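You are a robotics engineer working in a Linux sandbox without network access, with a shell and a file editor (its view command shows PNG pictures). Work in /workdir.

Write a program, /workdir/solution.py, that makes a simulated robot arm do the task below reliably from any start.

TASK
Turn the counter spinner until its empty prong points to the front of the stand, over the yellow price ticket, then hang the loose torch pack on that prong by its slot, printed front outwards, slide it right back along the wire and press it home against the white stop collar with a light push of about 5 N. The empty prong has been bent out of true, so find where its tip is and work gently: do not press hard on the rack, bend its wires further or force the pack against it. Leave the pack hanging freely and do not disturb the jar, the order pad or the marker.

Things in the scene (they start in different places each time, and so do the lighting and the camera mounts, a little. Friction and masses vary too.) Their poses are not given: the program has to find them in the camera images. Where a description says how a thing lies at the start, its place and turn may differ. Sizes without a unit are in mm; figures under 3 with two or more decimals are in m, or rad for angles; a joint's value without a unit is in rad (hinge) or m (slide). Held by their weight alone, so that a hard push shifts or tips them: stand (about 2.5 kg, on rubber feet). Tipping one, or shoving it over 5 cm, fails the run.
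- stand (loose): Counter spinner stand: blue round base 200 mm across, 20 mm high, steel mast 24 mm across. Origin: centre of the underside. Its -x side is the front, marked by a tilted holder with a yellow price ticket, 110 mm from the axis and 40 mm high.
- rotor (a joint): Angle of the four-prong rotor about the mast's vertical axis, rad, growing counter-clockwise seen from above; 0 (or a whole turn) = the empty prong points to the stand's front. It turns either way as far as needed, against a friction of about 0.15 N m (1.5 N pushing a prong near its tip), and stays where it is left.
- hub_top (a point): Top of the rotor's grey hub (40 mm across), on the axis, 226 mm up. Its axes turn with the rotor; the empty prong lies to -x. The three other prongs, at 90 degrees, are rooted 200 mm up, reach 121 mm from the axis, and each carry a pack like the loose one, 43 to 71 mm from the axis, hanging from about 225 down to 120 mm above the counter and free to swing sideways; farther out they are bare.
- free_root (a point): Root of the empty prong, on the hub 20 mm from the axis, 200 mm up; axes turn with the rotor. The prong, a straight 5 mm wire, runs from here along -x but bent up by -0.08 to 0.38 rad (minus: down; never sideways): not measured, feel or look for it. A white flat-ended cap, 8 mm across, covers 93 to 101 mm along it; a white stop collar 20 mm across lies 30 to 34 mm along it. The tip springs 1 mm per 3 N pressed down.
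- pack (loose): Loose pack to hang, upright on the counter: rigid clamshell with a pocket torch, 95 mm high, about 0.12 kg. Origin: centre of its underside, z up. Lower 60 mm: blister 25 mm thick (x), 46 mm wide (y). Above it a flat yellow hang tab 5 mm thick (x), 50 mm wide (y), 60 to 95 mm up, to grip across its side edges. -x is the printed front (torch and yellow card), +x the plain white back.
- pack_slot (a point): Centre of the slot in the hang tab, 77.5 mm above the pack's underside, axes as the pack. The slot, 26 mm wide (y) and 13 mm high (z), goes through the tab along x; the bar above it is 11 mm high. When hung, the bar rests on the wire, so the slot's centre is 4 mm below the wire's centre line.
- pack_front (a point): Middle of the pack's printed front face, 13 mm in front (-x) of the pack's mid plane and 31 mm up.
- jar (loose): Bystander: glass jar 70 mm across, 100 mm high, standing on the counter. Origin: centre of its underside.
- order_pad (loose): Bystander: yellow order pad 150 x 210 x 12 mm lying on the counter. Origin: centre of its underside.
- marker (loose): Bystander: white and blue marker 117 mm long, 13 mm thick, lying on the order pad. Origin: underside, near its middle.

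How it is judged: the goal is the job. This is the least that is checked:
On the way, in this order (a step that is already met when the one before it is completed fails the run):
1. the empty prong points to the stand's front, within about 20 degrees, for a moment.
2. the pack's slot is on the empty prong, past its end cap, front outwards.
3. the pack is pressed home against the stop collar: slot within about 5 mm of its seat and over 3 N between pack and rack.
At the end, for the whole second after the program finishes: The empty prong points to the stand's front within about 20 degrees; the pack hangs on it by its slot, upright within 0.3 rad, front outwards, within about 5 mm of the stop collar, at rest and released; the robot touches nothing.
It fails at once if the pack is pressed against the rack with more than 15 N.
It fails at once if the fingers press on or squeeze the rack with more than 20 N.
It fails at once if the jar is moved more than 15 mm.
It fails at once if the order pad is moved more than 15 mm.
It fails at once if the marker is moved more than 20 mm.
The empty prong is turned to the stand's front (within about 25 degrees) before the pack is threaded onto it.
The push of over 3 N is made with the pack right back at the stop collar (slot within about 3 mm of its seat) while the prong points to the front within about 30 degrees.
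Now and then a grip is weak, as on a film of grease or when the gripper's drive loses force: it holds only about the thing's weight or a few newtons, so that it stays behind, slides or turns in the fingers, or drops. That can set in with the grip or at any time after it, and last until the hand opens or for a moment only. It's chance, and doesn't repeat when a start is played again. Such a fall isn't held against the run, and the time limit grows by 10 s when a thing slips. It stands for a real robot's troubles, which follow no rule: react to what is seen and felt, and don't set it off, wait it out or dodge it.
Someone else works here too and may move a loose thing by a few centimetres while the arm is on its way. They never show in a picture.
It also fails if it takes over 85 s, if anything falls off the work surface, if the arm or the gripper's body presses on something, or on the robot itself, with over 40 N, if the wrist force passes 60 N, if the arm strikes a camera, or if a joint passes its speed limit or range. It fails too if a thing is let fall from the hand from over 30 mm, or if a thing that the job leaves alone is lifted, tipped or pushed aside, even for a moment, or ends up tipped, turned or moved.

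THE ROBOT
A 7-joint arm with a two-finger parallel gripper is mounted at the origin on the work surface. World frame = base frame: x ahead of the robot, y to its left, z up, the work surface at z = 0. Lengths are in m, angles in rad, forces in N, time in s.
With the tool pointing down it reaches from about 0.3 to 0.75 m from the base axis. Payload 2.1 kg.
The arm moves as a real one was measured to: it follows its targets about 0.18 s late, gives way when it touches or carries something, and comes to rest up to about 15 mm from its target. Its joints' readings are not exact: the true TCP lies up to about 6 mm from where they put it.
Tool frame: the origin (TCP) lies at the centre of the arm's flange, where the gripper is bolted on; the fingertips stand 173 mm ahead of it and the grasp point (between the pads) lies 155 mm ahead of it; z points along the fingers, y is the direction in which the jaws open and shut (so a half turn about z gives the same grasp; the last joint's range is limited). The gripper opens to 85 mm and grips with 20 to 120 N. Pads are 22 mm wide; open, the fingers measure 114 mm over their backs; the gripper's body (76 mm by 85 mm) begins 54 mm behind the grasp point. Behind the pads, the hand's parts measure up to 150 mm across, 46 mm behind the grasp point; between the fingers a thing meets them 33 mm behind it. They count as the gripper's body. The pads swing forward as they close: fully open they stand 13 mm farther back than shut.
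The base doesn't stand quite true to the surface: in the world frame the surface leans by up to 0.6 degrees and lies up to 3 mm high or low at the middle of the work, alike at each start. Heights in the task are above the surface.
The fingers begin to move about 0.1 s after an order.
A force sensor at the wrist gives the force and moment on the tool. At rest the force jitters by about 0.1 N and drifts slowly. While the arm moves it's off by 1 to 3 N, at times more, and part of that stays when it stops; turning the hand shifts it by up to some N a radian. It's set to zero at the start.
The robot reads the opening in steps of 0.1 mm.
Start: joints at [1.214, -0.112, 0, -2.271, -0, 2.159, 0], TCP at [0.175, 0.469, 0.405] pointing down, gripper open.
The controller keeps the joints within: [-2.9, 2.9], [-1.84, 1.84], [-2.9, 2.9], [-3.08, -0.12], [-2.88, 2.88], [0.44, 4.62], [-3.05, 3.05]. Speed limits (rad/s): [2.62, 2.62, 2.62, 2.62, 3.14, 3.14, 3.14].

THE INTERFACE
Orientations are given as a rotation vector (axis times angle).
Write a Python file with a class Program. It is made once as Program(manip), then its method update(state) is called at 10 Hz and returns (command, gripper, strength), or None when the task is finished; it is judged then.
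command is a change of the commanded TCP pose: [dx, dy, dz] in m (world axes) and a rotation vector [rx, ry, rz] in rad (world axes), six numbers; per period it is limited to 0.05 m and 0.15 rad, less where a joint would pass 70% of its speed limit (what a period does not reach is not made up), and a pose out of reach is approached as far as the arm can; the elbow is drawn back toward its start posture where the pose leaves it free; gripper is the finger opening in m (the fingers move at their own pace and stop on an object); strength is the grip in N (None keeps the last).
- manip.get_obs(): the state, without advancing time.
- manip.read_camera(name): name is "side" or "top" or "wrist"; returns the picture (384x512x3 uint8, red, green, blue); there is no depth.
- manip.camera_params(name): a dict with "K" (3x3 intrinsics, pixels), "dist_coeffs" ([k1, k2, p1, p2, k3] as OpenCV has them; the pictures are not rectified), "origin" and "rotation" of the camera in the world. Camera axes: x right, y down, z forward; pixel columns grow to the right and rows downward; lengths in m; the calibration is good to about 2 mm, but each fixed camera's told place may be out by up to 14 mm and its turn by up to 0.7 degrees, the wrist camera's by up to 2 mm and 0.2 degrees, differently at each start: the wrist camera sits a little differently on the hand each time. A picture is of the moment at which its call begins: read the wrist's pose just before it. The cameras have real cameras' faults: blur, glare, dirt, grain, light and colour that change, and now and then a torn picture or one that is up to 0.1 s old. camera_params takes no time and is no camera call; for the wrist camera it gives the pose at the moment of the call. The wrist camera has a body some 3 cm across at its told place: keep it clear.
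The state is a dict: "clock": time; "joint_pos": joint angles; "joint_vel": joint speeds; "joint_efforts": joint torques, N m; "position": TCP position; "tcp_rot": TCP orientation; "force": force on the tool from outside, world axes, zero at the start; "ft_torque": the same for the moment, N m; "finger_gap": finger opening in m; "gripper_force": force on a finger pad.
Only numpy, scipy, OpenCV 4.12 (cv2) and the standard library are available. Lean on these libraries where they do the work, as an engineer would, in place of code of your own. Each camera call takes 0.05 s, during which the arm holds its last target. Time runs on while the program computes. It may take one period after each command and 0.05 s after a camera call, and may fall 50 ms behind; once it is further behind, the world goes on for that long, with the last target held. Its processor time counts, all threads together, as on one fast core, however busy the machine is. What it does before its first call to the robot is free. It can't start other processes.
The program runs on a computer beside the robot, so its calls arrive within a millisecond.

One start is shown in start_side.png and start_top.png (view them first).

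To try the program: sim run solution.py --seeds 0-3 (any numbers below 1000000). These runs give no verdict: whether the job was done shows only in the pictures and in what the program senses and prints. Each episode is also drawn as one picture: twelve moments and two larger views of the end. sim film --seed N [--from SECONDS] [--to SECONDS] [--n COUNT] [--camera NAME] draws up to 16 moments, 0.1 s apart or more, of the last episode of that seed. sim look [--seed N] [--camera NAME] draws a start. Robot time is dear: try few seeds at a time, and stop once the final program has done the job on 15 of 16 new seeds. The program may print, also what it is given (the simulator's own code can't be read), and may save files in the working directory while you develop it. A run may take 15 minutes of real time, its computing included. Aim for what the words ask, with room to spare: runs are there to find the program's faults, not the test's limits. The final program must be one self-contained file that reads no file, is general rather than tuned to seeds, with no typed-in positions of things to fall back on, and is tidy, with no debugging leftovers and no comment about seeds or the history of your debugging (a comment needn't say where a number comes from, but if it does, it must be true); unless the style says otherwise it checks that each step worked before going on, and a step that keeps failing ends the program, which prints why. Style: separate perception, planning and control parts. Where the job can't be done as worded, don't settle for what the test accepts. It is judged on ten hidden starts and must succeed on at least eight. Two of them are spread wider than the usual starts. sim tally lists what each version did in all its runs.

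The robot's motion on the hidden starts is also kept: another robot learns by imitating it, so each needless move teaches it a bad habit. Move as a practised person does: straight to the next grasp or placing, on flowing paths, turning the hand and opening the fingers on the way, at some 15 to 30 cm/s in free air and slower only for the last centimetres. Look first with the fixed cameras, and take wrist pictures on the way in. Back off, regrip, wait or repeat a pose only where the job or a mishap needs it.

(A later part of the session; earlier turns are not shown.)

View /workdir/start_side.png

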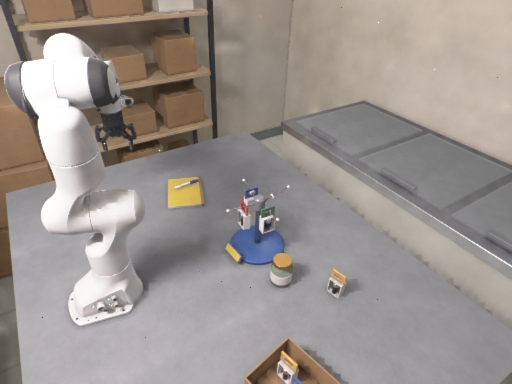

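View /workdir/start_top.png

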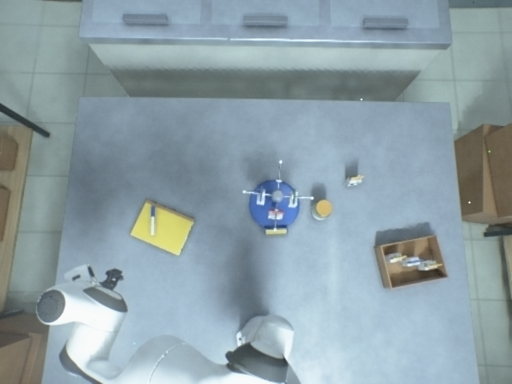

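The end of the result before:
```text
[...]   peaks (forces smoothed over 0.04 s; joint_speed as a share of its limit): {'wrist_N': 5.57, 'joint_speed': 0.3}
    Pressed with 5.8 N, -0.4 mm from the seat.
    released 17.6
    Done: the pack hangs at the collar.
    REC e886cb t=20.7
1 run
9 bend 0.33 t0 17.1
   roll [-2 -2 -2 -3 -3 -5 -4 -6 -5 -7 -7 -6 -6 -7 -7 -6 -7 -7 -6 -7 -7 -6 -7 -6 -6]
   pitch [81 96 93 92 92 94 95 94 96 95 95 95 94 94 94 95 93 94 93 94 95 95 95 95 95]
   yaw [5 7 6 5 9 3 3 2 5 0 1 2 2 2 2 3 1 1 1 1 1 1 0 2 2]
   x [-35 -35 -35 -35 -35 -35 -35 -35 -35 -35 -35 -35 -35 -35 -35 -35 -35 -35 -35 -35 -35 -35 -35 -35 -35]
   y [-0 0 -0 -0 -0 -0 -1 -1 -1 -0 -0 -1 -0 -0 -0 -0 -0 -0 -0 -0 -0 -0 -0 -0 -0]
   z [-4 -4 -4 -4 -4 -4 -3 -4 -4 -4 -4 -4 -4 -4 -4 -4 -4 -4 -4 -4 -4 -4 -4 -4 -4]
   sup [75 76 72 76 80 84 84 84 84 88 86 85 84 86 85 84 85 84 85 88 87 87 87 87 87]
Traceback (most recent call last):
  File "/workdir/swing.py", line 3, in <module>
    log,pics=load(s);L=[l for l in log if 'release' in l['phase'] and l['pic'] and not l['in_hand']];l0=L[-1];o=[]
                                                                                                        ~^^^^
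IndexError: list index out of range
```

```bash
cd /workdir; python3 show.py 1 15.5 19 1 | cut -c1-220; python3 show.py 2 13.2 18.3 1 | cut -c1-220; python3 swing.py 5; python3 pic.py 1 1.3 17.6 18.05 18.2; cp pics/a.png pics/c.png;  python3 pic.py 2 1.3 15.7 16.0 16.3;  python3 -c "
import cv2,numpy as np
cv2.imwrite('pics/a.png',np.vstack([cv2.imread('pics/%s.png'%k) for k in 'ca']))"
```

View /workdir/pics/a.png

```text
15.57 carry/follow [543 132 212] 0.21 e [2.8 -0.6 3.2] F [-0.8 0.1 -1.9] g49.1 tip [570.1 136.7 213.9] [0.216 0.095] (10, 0) pk [-0.0 1.2 148.0] [-0.00 -0.00 -0.00] (19, 0) 11.8 slot[-141.1 -0.1 -3.2] c23
15.72 carry/follow [550 133 212] 0.21 e [3.2 -1.1 2.5] F [-0.5 0.6 -1.9] g49.1 tip [570.1 136.7 213.9] [0.216 0.095] (10, 0) pk [-0.0 1.2 148.0] [-0.00 -0.00 -0.00] (20, 0) 12.3 slot[-135.0 1.8 -2.6] c19
15.87 carry/follow [556 135 212] 0.21 e [2.9 -0.2 2.0] F [-0.9 -0.5 -1.5] g49.1 tip [570.2 137.1 214.5] [0.215 0.095] (11, 0) pk [-0.1 1.1 148.0] [-0.00 -0.00 -0.00] (21, 0) 12.8 slot[-128.3 0.4 -2.9] c24
16.02 carry/follow [556 135 212] 0.21 e [2.2 1.1 2.0] F [-0.4 -0.4 -1.2] g49.1 tip [569.7 137.2 215.1] [0.216 0.095] (12, 0) pk [-0.1 1.1 147.9] [-0.00 -0.00 -0.00] (22, 0) 13.2 slot[-120.7 -1.1 -3.2] c24
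16.17 thread [559 136 212] 0.21 e [-0.0 0.3 2.4] F [0.0 0.7 -1.3] g49.1 tip [569.8 137.3 215.0] [0.216 0.095] (13, 0) pk [-0.1 1.1 147.9] [-0.00 -0.00 -0.00] (23, 0) 13.7 slot[-114.7 -0.5 -2.8] c24
16.32 thread [562 137 212] 0.21 e [-1.2 -0.5 2.3] F [-0.1 0.6 -1.4] g49.1 tip [569.7 137.3 215.1] [0.216 0.095] (14, 0) pk [-0.1 1.1 147.9] [-0.00 -0.00 -0.00] (24, 0) 14.2 slot[-112.1 0.1 -2.4] c24
16.47 thread [562 137 212] 0.21 e [-0.6 -0.6 1.3] F [-0.4 0.1 -1.8] g49.1 tip [569.8 137.4 215.0] [0.216 0.095] (15, 0) pk [-0.1 1.1 147.9] [-0.00 -0.00 -0.00] (25, 0) 14.6 slot[-109.6 0.4 -1.2] c23
16.62 thread [565 137 211] 0.21 e [-0.7 -0.2 1.0] F [-0.2 0.4 -1.3] g49.1 tip [569.7 137.4 214.9] [0.216 0.095] (16, 0) pk [-0.1 1.1 147.9] [-0.00 -0.00 -0.00] (26, 0) 15.1 slot[-107.5 -0.0 -0.8] c27
16.77 thread [568 138 211] 0.21 e [0.3 0.9 0.8] F [-1.0 -0.3 -1.4] g49.1 tip [569.5 137.3 214.9] [0.216 0.095] (17, 0) pk [-0.1 1.1 147.8] [-0.00 -0.00 -0.00] (27, 0) 15.6 slot[-107.3 -0.9 -0.8] c28
16.92 thread [572 139 210] 0.21 e [0.5 0.8 0.0] F [0.1 -0.1 -1.1] g49.1 tip [569.5 137.3 214.9] [0.216 0.095] (17, 1) pk [-0.1 1.1 147.8] [-0.00 -0.00 -0.00] (28, 0) 16.0 slot[-104.4 -0.6 -0.1] c30
17.07 thread [575 140 210] 0.21 e [-0.1 -0.1 -0.0] F [-0.8 0.1 -1.7] g49.1 tip [569.9 137.4 214.6] [0.214 0.095] (18, 0) pk [-0.1 1.1 147.8] [-0.00 -0.00 -0.00] (29, 0) 16.5 slot[-100.8 0.1 0.4] c22
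17.22 thread [578 140 209] 0.21 e [-0.6 -0.4 0.3] F [-0.4 0.4 -1.8] g49.1 tip [570.0 137.5 214.5] [0.215 0.095] (19, 0) pk [-0.2 1.1 147.8] [-0.00 -0.00 -0.00] (30, 0) 17.0 slot[-96.9 0.2 0.0] c21
17.37 thread [582 141 209] 0.21 e [-0.4 0.2 0.4] F [-0.0 -0.5 -2.3] g49.1 tip [570.2 137.5 214.2] [0.214 0.095] (20, 0) pk [-0.2 1.1 147.8] [-0.00 -0.00 -0.00] (31, 0) 17.4 slot[-93.9 -0.3 -0.1] c24
17.52 thread [585 142 208] 0.21 e [-0.3 0.6 0.3] F [0.1 0.0 -1.7] g49.1 tip [570.4 137.5 213.8] [0.213 0.094] (21, 0) pk [-0.2 1.1 147.7] [-0.00 -0.00 -0.00] (32, 0) 17.9 slot[-90.9 -0.6 0.3] c22
17.67 thread [589 143 207] 0.21 e [-0.2 0.5 -0.0] F [-0.6 0.0 -1.5] g49.1 tip [570.6 137.6 213.5] [0.214 0.094] (22, 0) pk [-0.2 1.1 147.7] [-0.00 -0.00 -0.00] (33, 0) 18.3 slot[-87.6 -0.5 0.6] c24
17.87 press_home [594 144 206] 0.21 e [-0.3 0.1 -0.0] F [0.6 0.3 -1.1] g49.1 tip [570.7 137.7 213.2] [0.214 0.093] (24, 0) pk [-0.2 1.1 147.7] [-0.00 -0.00 -0.00] (35, 0) 19.3 slot[-82.9 -0.3 0.4] c43
18.02 press_home [601 145 204] 0.21 e [0.4 0.3 0.1] F [-0.6 0.2 -1.5] g49.1 tip [570.8 137.7 212.9] [0.215 0.093] (25, 0) pk [-0.3 1.1 147.7] [-0.00 -0.00 -0.00] (36, 0) 19.7 slot[-80.0 -0.2 0.2] c22
18.17 recover/let_ [595 144 206] 0.20 e [0.0 0.0 0.0] F [-0.8 -0.1 -1.1] g49.1 tip [570.7 137.8 212.9] [0.215 0.092] (26, 0) pk [-0.3 1.1 147.7] [-0.00 -0.00 0.00] (37, 0) 20.2 slot[-75.4 -0.5 0.1] c27
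18.27 recover/let_ [595 144 206] 0.20 e [-3.8 -0.8 0.8] F [1.0 0.3 -1.2] g49.1 tip [570.7 137.8 212.9] [0.215 0.092] (26, 0) pk [-0.3 1.1 147.7] [-0.00 -0.00 0.00] (37, 0) 20.2 slot[-71.5 -0.5 -0.4] c2
18.37 recover/let_ [595 144 206] 0.20 e [-4.0 -0.4 1.1] F [0.1 -0.2 0.4] g62.2 tip [570.7 137.8 212.9] [0.215 0.092] (26, 0) pk [-0.3 1.1 147.7] [-0.00 -0.00 0.00] (37, 0) 20.2 slot[-71.4 -0.9 -0.7] c2
18.52 recover/let_ [595 144 214] 0.20 e [-3.2 0.0 -0.2] F [-0.3 0.2 0.4] g64.0 tip [570.6 137.7 213.0] [0.215 0.092] (27, 0) pk [599.9 143.5 207.4] [0.04 -0.04 -0.00] (1, 0) 10.4  c23
18.67 recover/let_ [595 144 234] 0.20 e [-2.2 0.2 0.5] F [0.1 -0.3 -0.5] g64.0 tip [570.4 137.8 213.0] [0.215 0.091] (28, 0) pk [599.7 143.3 207.3] [0.02 0.01 -0.01] (2, 0) 10.8  c24
18.82 recover/let_ [595 144 257] 0.20 e [-1.0 -0.2 5.8] F [-0.6 -0.5 -1.3] g64.0 tip [570.3 137.8 213.0] [0.215 0.091] (29, 0) pk [599.6 143.2 207.2] [-0.01 0.05 0.00] (3, 0) 11.2  c22
18.97 recover/let_ [595 144 271] 0.20 e [-1.8 -0.4 8.8] F [-0.4 0.4 -1.2] g64.0 tip [570.4 137.7 212.9] [0.215 0.091] (30, 0) pk [600.0 143.2 207.1] [0.03 -0.01 -0.00] (4, 0) 11.6  c24
13.22 thread [348 37 226] -0.21 e [-0.2 -1.1 1.8] F [-0.3 -0.5 -1.7] g49.1 tip [356.3 35.4 226.5] [-0.212 0.241] (21, 0) pk [0.5 -0.4 149.6] [-0.01 0.00 -0.01] (21, 0) 11.2 slot[-113.1 1.1 -1.8] c21
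13.37 thread [348 37 226] -0.22 e [-0.4 -1.2 1.4] F [-0.1 -0.2 -1.5] g49.1 tip [356.3 35.4 226.5] [-0.213 0.241] (22, 0) pk [0.5 -0.5 149.6] [-0.01 0.00 -0.01] (22, 0) 11.6 slot[-109.9 1.3 -1.3] c23
13.52 thread [348 37 226] -0.22 e [-0.6 -1.0 1.2] F [-0.6 -0.3 -1.5] g49.1 tip [356.2 35.4 226.5] [-0.213 0.241] (23, 0) pk [0.4 -0.5 149.6] [-0.01 0.00 -0.01] (23, 0) 12.1 slot[-107.7 1.0 -1.0] c21
13.67 thread [351 36 225] -0.22 e [-0.6 -0.9 1.2] F [-0.0 -0.3 -1.2] g49.1 tip [356.0 35.5 226.5] [-0.213 0.241] (24, 0) pk [0.4 -0.5 149.6] [-0.01 0.00 -0.01] (24, 0) 12.6 slot[-107.5 1.0 -0.9] c21
13.82 thread [354 35 224] -0.22 e [0.4 -1.0 0.8] F [-0.5 -0.4 -1.4] g49.1 tip [355.9 35.5 226.4] [-0.213 0.241] (25, 0) pk [0.4 -0.5 149.5] [-0.01 0.00 -0.01] (25, 0) 13.0 slot[-107.3 0.9 -0.8] c21
13.97 thread [357 35 224] -0.22 e [0.5 -0.4 -0.3] F [-0.4 0.0 -0.8] g49.1 tip [355.9 35.5 226.4] [-0.213 0.241] (25, 0) pk [0.4 -0.5 149.5] [-0.01 0.00 -0.01] (26, 0) 13.5 slot[-104.3 0.3 0.2] c20
14.12 thread [360 34 223] -0.22 e [-0.2 -0.0 -0.4] F [0.2 -0.0 -1.4] g49.1 tip [355.9 35.5 226.4] [-0.213 0.241] (26, 0) pk [0.4 -0.5 149.5] [-0.01 0.00 -0.01] (27, 0) 13.9 slot[-100.4 0.1 0.5] c23
14.27 thread [364 33 222] -0.22 e [-0.6 -0.2 -0.1] F [-0.4 0.2 -1.5] g49.1 tip [355.9 35.5 226.4] [-0.214 0.241] (27, 0) pk [0.4 -0.5 149.5] [-0.01 0.00 -0.01] (28, 0) 14.4 slot[-96.7 0.3 0.3] c21
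14.42 thread [367 33 221] -0.22 e [-0.6 -0.6 0.3] F [0.3 -0.1 -1.4] g49.1 tip [355.9 35.6 226.3] [-0.214 0.240] (28, 0) pk [0.3 -0.5 149.5] [-0.01 0.00 -0.01] (29, 0) 14.8 slot[-93.4 0.7 -0.0] c22
14.57 thread [370 32 220] -0.22 e [-0.4 -0.7 0.3] F [-0.4 0.2 -1.1] g49.1 tip [356.0 35.6 226.2] [-0.215 0.240] (29, 0) pk [0.3 -0.5 149.4] [-0.01 0.00 -0.01] (30, 0) 15.3 slot[-90.3 0.8 -0.0] c22
14.72 thread [373 31 219] -0.22 e [-0.3 -0.2 0.2] F [0.3 -0.0 -1.5] g49.1 tip [356.0 35.7 226.2] [-0.215 0.240] (30, 0) pk [0.3 -0.5 149.4] [-0.01 0.00 -0.01] (31, 0) 15.8 slot[-87.1 0.2 -0.0] c22
14.92 press_home [378 31 218] -0.22 e [-0.1 -0.1 0.0] F [-0.7 -0.2 -1.4] g49.1 tip [355.7 35.9 227.3] [-0.216 0.237] (32, 0) pk [0.3 -0.6 149.4] [-0.01 0.00 -0.01] (33, 0) 16.7 slot[-82.3 -0.0 -1.0] c41
15.07 press_home [385 29 215] -0.22 e [0.4 -0.2 -0.3] F [-0.9 0.0 -0.8] g49.1 tip [355.8 36.0 227.3] [-0.216 0.237] (33, 0) pk [0.3 -0.6 149.4] [-0.01 0.00 -0.01] (34, 0) 17.1 slot[-79.3 -0.0 -1.0] c22
15.22 press_home [392 28 213] -0.22 e [-0.0 1.0 -1.2] F [0.1 0.4 -2.0] g49.1 tip [355.8 36.1 227.3] [-0.216 0.237] (34, 0) pk [0.2 -0.6 149.4] [-0.01 0.00 -0.01] (35, 0) 17.6 slot[-73.7 -1.1 -0.3] c22
15.37 press_home [399 26 210] -0.22 e [0.5 1.2 -1.5] F [-0.6 0.7 -0.6] g49.1 tip [355.9 36.2 227.2] [-0.216 0.237] (35, 0) pk [0.2 -0.6 149.4] [-0.01 0.00 -0.01] (36, 0) 18.0 slot[-66.7 -1.5 -0.8] c22
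15.52 press_home [406 25 208] -0.22 e [0.9 1.4 -1.5] F [-0.6 -0.5 -1.0] g49.1 tip [355.9 36.4 226.9] [-0.215 0.237] (36, 0) pk [0.2 -0.6 149.3] [-0.01 0.00 -0.01] (37, 0) 18.5 slot[-59.7 -1.8 -1.2] c25
15.67 press_home [411 24 206] -0.22 e [1.5 1.1 -2.3] F [0.4 0.4 -0.7] g49.1 tip [356.0 36.6 226.5] [-0.215 0.237] (37, 0) pk [0.2 -0.6 149.3] [-0.01 0.00 -0.01] (38, 0) 18.9 slot[-53.0 -1.8 -0.9] c22
15.82 press_home [414 24 206] -0.22 e [1.8 0.1 -1.6] F [-0.5 0.3 -0.8] g49.1 tip [356.0 36.7 226.3] [-0.214 0.238] (38, 0) pk [0.1 -0.6 149.3] [-0.01 0.00 -0.01] (39, 0) 19.4 slot[-46.8 -0.8 -1.9] c24
15.97 press_home [416 23 205] -0.22 e [1.0 -0.7 0.2] F [0.4 -0.7 -1.3] g49.1 tip [356.0 36.8 226.3] [-0.214 0.238] (39, 0) pk [0.1 -0.6 149.3] [-0.01 0.00 -0.01] (40, 0) 19.9 slot[-41.6 0.3 -3.8] c23
16.12 press_home [419 23 204] -0.22 e [-0.1 -1.0 1.4] F [-0.6 0.0 -1.3] g49.1 tip [356.0 36.8 226.3] [-0.214 0.238] (39, 1) pk [0.1 -0.6 149.2] [-0.01 -0.00 -0.01] (41, 0) 20.3 slot[-37.6 1.0 -4.8] c37
16.27 recover/let_ [418 23 203] -0.22 e [0.0 0.0 0.0] F [0.2 -0.4 -1.5] g49.1 tip [339.6 45.3 223.3] [-0.205 0.215] (2, 0) pk [0.1 -0.6 149.2] [-0.01 -0.00 -0.01] (42, 0) 20.8 slot[-17.8 -4.9 0.4] c35
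16.37 recover/let_ [418 23 203] -0.22 e [-1.5 0.6 0.1] F [0.4 -0.5 -1.0] g49.1 tip [339.6 45.3 223.3] [-0.205 0.215] (2, 0) pk [0.1 -0.6 149.2] [-0.01 -0.00 -0.01] (42, 0) 20.8 slot[-16.2 -5.1 0.6] c2
16.47 recover/let_ [418 23 203] -0.22 e [-1.6 0.6 0.2] F [-0.2 -0.6 -0.3] g62.2 tip [339.6 45.3 223.3] [-0.205 0.215] (2, 0) pk [0.1 -0.6 149.2] [-0.01 -0.00 -0.01] (42, 0) 20.8 slot[-16.1 -5.2 0.5] c1
16.62 recover/let_ [418 23 211] -0.22 e [-1.6 0.6 0.2] F [-0.5 -0.1 -0.3] g64.0 tip [339.5 45.6 223.9] [-0.208 0.220] (3, 0) pk [422.0 21.5 200.4] [0.20 0.03 -0.08] (1, 0) 10.4  c25
16.77 recover/let_ [418 23 230] -0.22 e [-1.6 0.6 2.7] F [-0.5 -0.4 -0.7] g64.0 tip [339.5 45.6 224.0] [-0.208 0.220] (4, 0) pk [422.5 20.7 199.7] [0.22 0.04 -0.07] (2, 0) 10.9  c26
16.92 recover/let_ [418 23 253] -0.22 e [-2.2 0.5 8.1] F [0.3 -1.1 0.2] g64.0 tip [339.5 45.6 224.0] [-0.209 0.220] (5, 0) pk [422.5 20.7 199.7] [0.22 0.04 -0.07] (2, 1) 10.9  c25
17.07 recover/let_ [418 23 267] -0.22 e [-3.7 0.2 11.2] F [0.5 1.2 -1.3] g64.0 tip [339.6 45.5 223.9] [-0.209 0.220] (6, 0) pk [424.5 18.8 199.6] [0.14 0.09 0.17] (2, 0) 11.3  c26
17.22 recover/let_ [418 23 271] -0.22 e [-4.4 -0.2 7.0] F [-0.3 0.5 -0.1] g64.0 tip [339.7 45.4 224.0] [-0.208 0.220] (7, 0) pk [424.5 18.8 199.6] [0.14 0.09 0.17] (2, 1) 11.3  c26
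17.37 recover/let_ [418 23 271] -0.22 e [-3.8 -0.3 -0.4] F [0.1 1.1 0.8] g64.0 tip [339.8 45.3 223.8] [-0.207 0.220] (8, 0) pk [424.4 18.2 199.5] [0.21 0.07 0.11] (3, 0) 11.7  c26
17.52 recover/let_ [418 23 271] -0.22 e [-3.0 -0.3 -3.8] F [-0.1 -0.3 0.4] g64.0 tip [339.9 45.2 223.6] [-0.207 0.220] (9, 0) pk [425.2 17.7 199.6] [0.20 0.10 0.18] (4, 0) 12.0  c29
17.67 recover/let_ [418 23 271] -0.22 e [-2.3 -0.3 -3.2] F [-0.3 -0.4 -0.3] g64.0 tip [339.9 45.1 223.5] [-0.207 0.220] (10, 0) pk [425.2 17.7 199.3] [0.23 0.09 0.13] (5, 0) 12.4  c29
17.82 recover/let_ [418 23 271] -0.22 e [-1.3 -0.2 -2.1] F [0.2 -0.3 -0.1] g64.0 tip [340.0 45.1 223.3] [-0.207 0.219] (11, 0) pk [425.1 17.7 199.2] [0.23 0.09 0.12] (6, 0) 12.8  c27
17.97 recover/let_ [418 23 271] -0.22 e [-0.8 -0.2 -1.5] F [0.0 -0.3 -0.2] g64.0 tip [340.0 45.0 223.2] [-0.206 0.218] (12, 0) pk [425.3 17.7 199.0] [0.22 0.09 0.14] (7, 0) 13.2  c27
18.12 recover/let_ [418 23 271] -0.22 e [-0.6 -0.2 -1.3] F [0.2 -0.3 0.1] g64.0 tip [340.0 45.0 223.2] [-0.206 0.218] (13, 0) pk [425.3 17.7 198.8] [0.23 0.09 0.12] (8, 0) 13.5  c28
18.22  [418 23 271] -0.22 e [-0.6 -0.2 -1.3] F [0.0 0.0 0.3] g64.0 tip [340.0 45.0 223.2] [-0.206 0.218] (13, 0) pk [425.3 17.7 198.8] [0.23 0.09 0.12] (8, 0) 13.5  c3
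5 bend 0.08 t0 17.0
   roll [-13 -17 -9 -11 -18 -15 -10 -19 -17 -10 -17 -17 -14 -15 -20 -14 -14 -16 -19 -18 -17 -18 -16 -17 -17]
   pitch [-3 17 34 -10 14 21 -4 5 19 -2 4 16 -10 2 5 2 0 3 -4 -4 -1 -1 3 1 1]
   yaw [-2 1 -1 1 2 -0 1 1 2 -2 -0 -2 5 -2 1 0 1 -5 3 1 -0 3 0 -1 1]
   x [-36 -37 -37 -37 -36 -36 -36 -36 -36 -36 -36 -36 -36 -36 -36 -36 -36 -36 -36 -36 -36 -36 -36 -36 -36]
   y [1 1 1 1 1 1 1 1 1 1 1 1 1 1 1 1 1 1 1 1 1 1 1 1 1]
   z [-4 -4 -4 -0 -4 -5 -5 -5 -5 -5 -5 -5 -5 -5 -5 -5 -5 -5 -5 -5 -5 -5 -5 -5 -5]
   sup [62 65 62 65 68 72 71 71 69 70 68 67 67 67 65 66 67 68 66 66 63 67 66 65 65]
```

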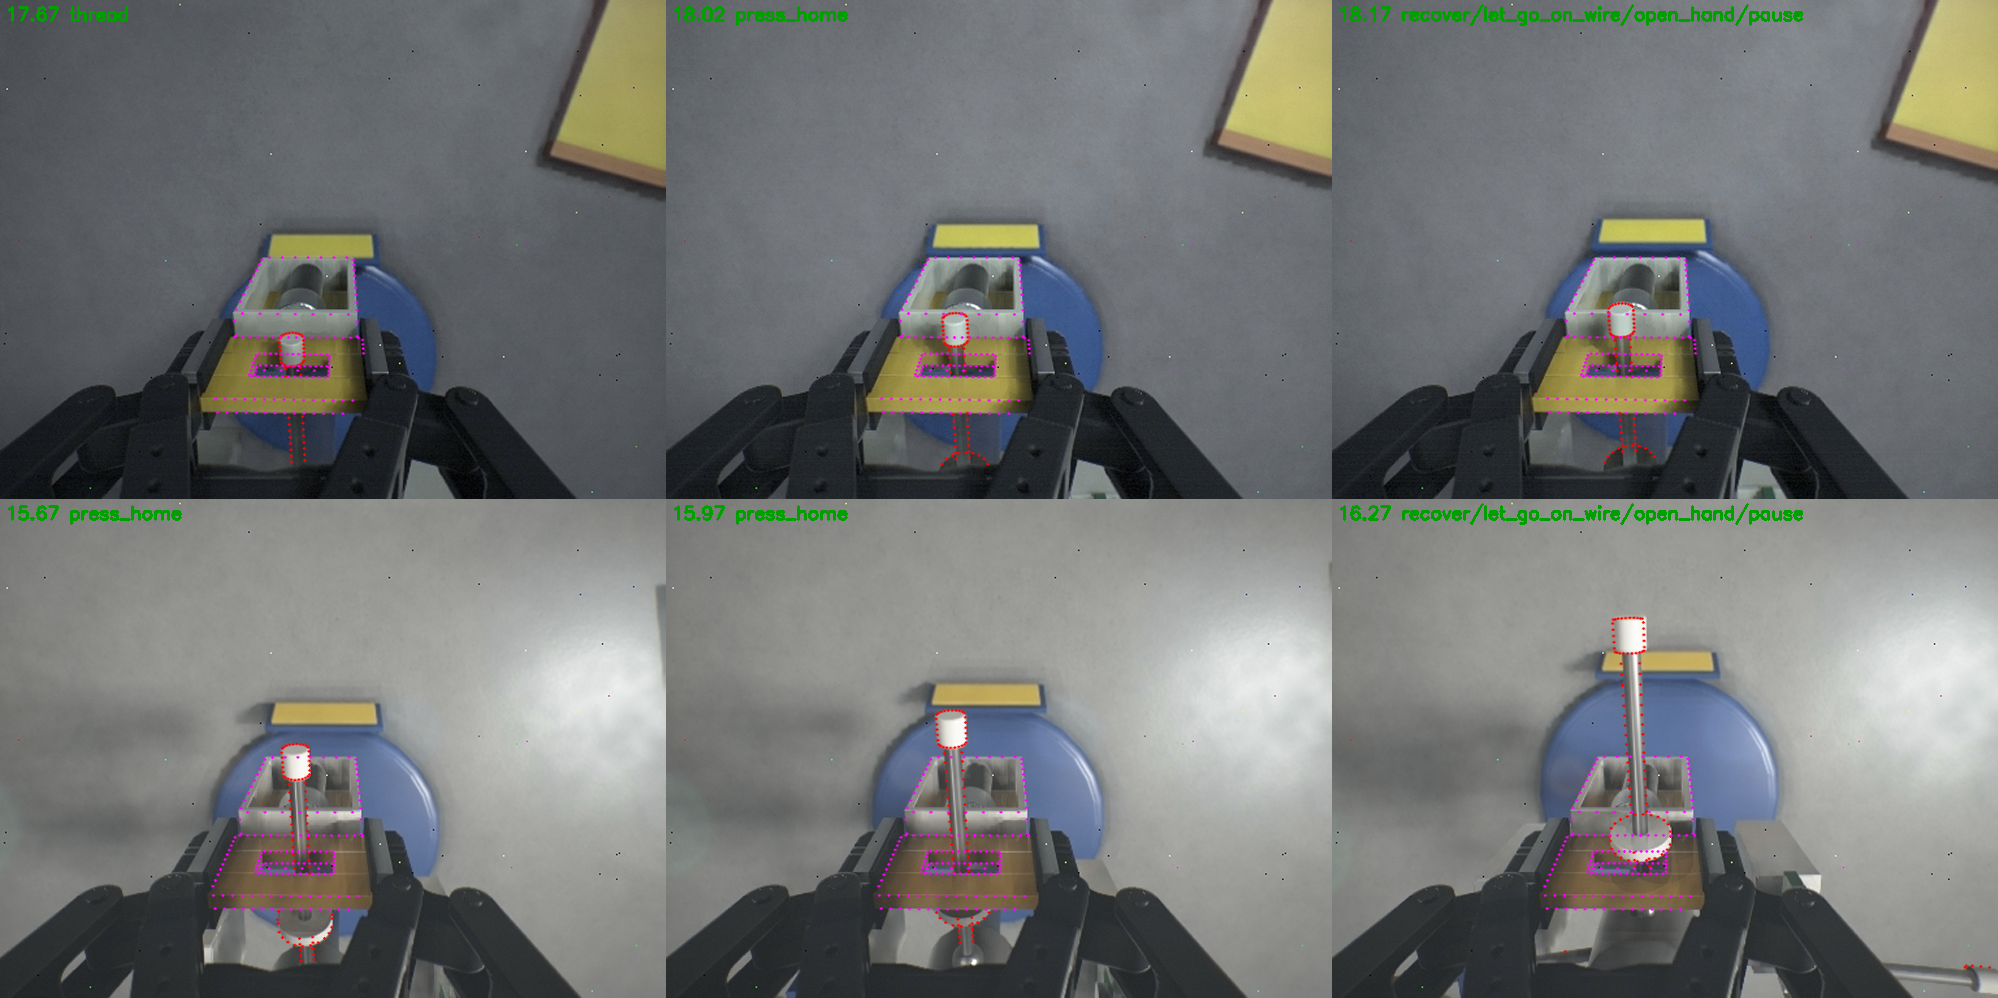

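```bash
cd /workdir; python3 show.py 1 9.5 15.5 2 | cut -c1-220; python3 pic.py 1 2 12.3 15.0
```

View /workdir/pics/a.png

```text
9.52 pick/follow [510 -279 193] -2.43 e [-1.4 -8.2 -0.1] F [-0.7 1.6 0.2] g70.0 tip [570.1 136.7 213.9] [0.216 0.095] (10, 0) pk [499.8 -318.0 81.9] [-0.00 -0.02 0.05] (6, 0) -2.7  c23
9.82 pick/follow [501 -313 172] -2.67 e [-0.8 -8.5 -0.7] F [1.5 1.1 1.6] g70.0 tip [570.1 136.7 213.9] [0.216 0.095] (10, 0) pk [500.1 -317.7 81.7] [-0.01 -0.01 0.06] (8, 0) -3.5  c24
10.12 pick/follow [500 -317 130] -2.70 e [1.1 -4.2 -7.1] F [0.1 0.0 1.6] g70.0 tip [570.1 136.7 213.9] [0.216 0.095] (10, 0) pk [500.3 -317.0 80.6] [-0.01 -0.01 0.06] (10, 0) -4.1  c23
10.42 pick/follow [500 -317 104] -2.70 e [0.8 -1.1 -4.3] F [-0.3 0.8 -0.5] g70.0 tip [570.1 136.7 213.9] [0.216 0.095] (10, 0) pk [500.1 -316.8 80.3] [-0.01 -0.01 0.06] (12, 0) -4.8  c53
10.72 pick/follow [500 -317 82] -2.70 e [-0.6 -2.7 -0.3] F [-0.5 0.4 0.6] g70.0 tip [570.1 136.7 213.9] [0.216 0.095] (10, 0) pk [500.3 -316.6 80.0] [-0.01 -0.01 0.06] (14, 0) -5.6  c24
11.02 pick/arrive/ [500 -317 80] -2.70 e [-0.6 -1.7 0.9] F [-0.2 0.8 -0.1] g70.0 tip [570.1 136.7 213.9] [0.216 0.095] (10, 0) pk [500.4 -316.3 80.8] [-0.01 -0.01 0.07] (16, 0) -6.5  c20
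11.22 pick/hold/cl [500 -317 80] -2.70 e [-0.4 -1.5 3.7] F [0.3 0.8 0.5] g70.0 tip [570.1 136.7 213.9] [0.216 0.095] (10, 0) pk [500.4 -316.3 80.8] [-0.01 -0.01 0.07] (16, 0) -6.5  c2
11.42 pick/hold/cl [500 -317 80] -2.70 e [-0.8 -0.4 1.3] F [0.4 0.8 -1.1] g49.1 tip [570.1 136.7 213.9] [0.216 0.095] (10, 0) pk [500.4 -316.3 80.8] [-0.01 -0.01 0.07] (16, 0) -6.5  c2
11.62 carry/follow [500 -317 92] -2.70 e [-0.2 -1.2 2.1] F [-0.6 0.8 -2.0] g49.1 tip [570.1 136.7 213.9] [0.216 0.095] (10, 0) pk [0.8 0.0 150.1] [0.00 0.00 0.00] (0, 0) 3.0 slot[-252.9 -425.7 -152.3] c3
11.87 carry/follow [500 -317 132] -2.56 e [0.5 -1.2 10.9] F [-0.4 0.7 -1.8] g49.1 tip [570.1 136.7 213.9] [0.216 0.095] (10, 0) pk [2.2 1.3 150.8] [0.00 -0.01 -0.00] (1, 0) 3.5 slot[-255.7 -424.6 -148.3] c4
12.12 carry/follow [500 -316 173] -2.29 e [0.4 -2.8 16.8] F [0.3 2.0 -3.5] g49.1 tip [570.1 136.7 213.9] [0.216 0.095] (10, 0) pk [1.8 1.5 150.3] [0.00 -0.00 -0.00] (2, 0) 3.9 slot[-258.3 -423.3 -113.8] c19
12.32 carry/follow [501 -305 199] -2.08 e [-1.9 -1.3 11.1] F [0.2 -0.3 -2.3] g49.1 tip [570.1 136.7 213.9] [0.216 0.095] (10, 0) pk [1.8 1.5 150.3] [0.00 -0.00 -0.00] (2, 0) 3.9 slot[-260.1 -425.8 -74.2] c3
12.57 carry/follow [502 -274 211] -1.84 e [-0.9 2.6 6.8] F [-0.3 0.1 0.1] g49.1 tip [570.1 136.7 213.9] [0.216 0.095] (10, 0) pk [1.6 1.5 150.1] [0.00 -0.01 -0.00] (3, 0) 4.4 slot[-262.2 -418.5 -37.6] c3
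12.82 carry/follow [504 -231 218] -1.58 e [-4.4 3.6 3.9] F [0.5 0.1 -0.8] g49.1 tip [570.1 136.7 213.9] [0.216 0.095] (10, 0) pk [1.3 1.6 149.7] [-0.00 -0.01 -0.00] (4, 0) 4.9 slot[-251.9 -389.5 -21.2] c20
13.02 carry/follow [506 -191 223] -1.35 e [-5.0 5.2 5.6] F [-1.3 -0.7 -1.2] g49.1 tip [570.1 136.7 213.9] [0.216 0.095] (10, 0) pk [1.3 1.6 149.7] [-0.00 -0.01 -0.00] (4, 0) 4.9 slot[-242.8 -357.5 -16.5] c3
13.27 carry/follow [508 -151 227] -1.11 e [-5.2 5.9 6.2] F [1.0 2.1 -1.3] g49.1 tip [570.1 136.7 213.9] [0.216 0.095] (10, 0) pk [1.0 1.6 149.3] [-0.00 -0.01 -0.00] (5, 0) 5.3 slot[-231.0 -313.1 -8.7] c3
13.52 carry/follow [510 -107 227] -0.84 e [-4.4 2.4 4.7] F [-0.5 -0.4 -1.9] g49.1 tip [570.1 136.7 213.9] [0.216 0.095] (10, 0) pk [0.9 1.6 149.1] [-0.00 -0.01 -0.00] (6, 0) 5.8 slot[-220.6 -270.1 -2.1] c21
13.77 carry/follow [512 -66 227] -0.60 e [-2.6 2.6 4.0] F [0.7 -0.3 -1.4] g49.1 tip [570.1 136.7 213.9] [0.216 0.095] (10, 0) pk [0.8 1.6 149.0] [-0.00 -0.01 -0.00] (7, 0) 6.3 slot[-210.8 -227.6 0.4] c19
14.07 carry/follow [514 -20 227] -0.33 e [-1.0 5.3 4.5] F [-0.8 -1.6 -0.9] g49.1 tip [570.1 136.7 213.9] [0.216 0.095] (10, 0) pk [0.6 1.6 148.7] [-0.00 -0.01 -0.00] (9, 0) 7.2 slot[-200.2 -184.0 1.4] c23
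14.37 carry/follow [517 30 224] -0.12 e [-0.3 6.7 3.7] F [-0.9 -0.8 -0.7] g49.1 tip [570.1 136.7 213.9] [0.216 0.095] (10, 0) pk [0.5 1.5 148.6] [-0.00 -0.01 -0.00] (11, 0) 8.1 slot[-188.6 -139.3 2.8] c23
14.67 carry/follow [519 79 219] 0.05 e [2.3 7.0 2.0] F [0.2 -0.8 -1.0] g49.1 tip [570.1 136.7 213.9] [0.216 0.095] (10, 0) pk [0.3 1.4 148.4] [-0.00 -0.01 -0.00] (13, 0) 9.1 slot[-177.8 -91.4 2.7] c22
14.97 carry/follow [524 115 216] 0.17 e [2.5 7.2 3.1] F [-0.6 -1.2 -0.9] g49.1 tip [570.1 136.7 213.9] [0.216 0.095] (10, 0) pk [0.2 1.3 148.3] [-0.00 -0.01 -0.00] (15, 0) 10.0 slot[-164.4 -44.5 -1.1] c22
15.27 carry/follow [531 127 214] 0.20 e [3.1 0.6 3.7] F [-0.7 1.5 -1.5] g49.1 tip [570.1 136.7 213.9] [0.216 0.095] (10, 0) pk [0.1 1.2 148.2] [-0.00 -0.00 -0.00] (17, 0) 10.9 slot[-151.6 -9.8 -3.3] c21
```

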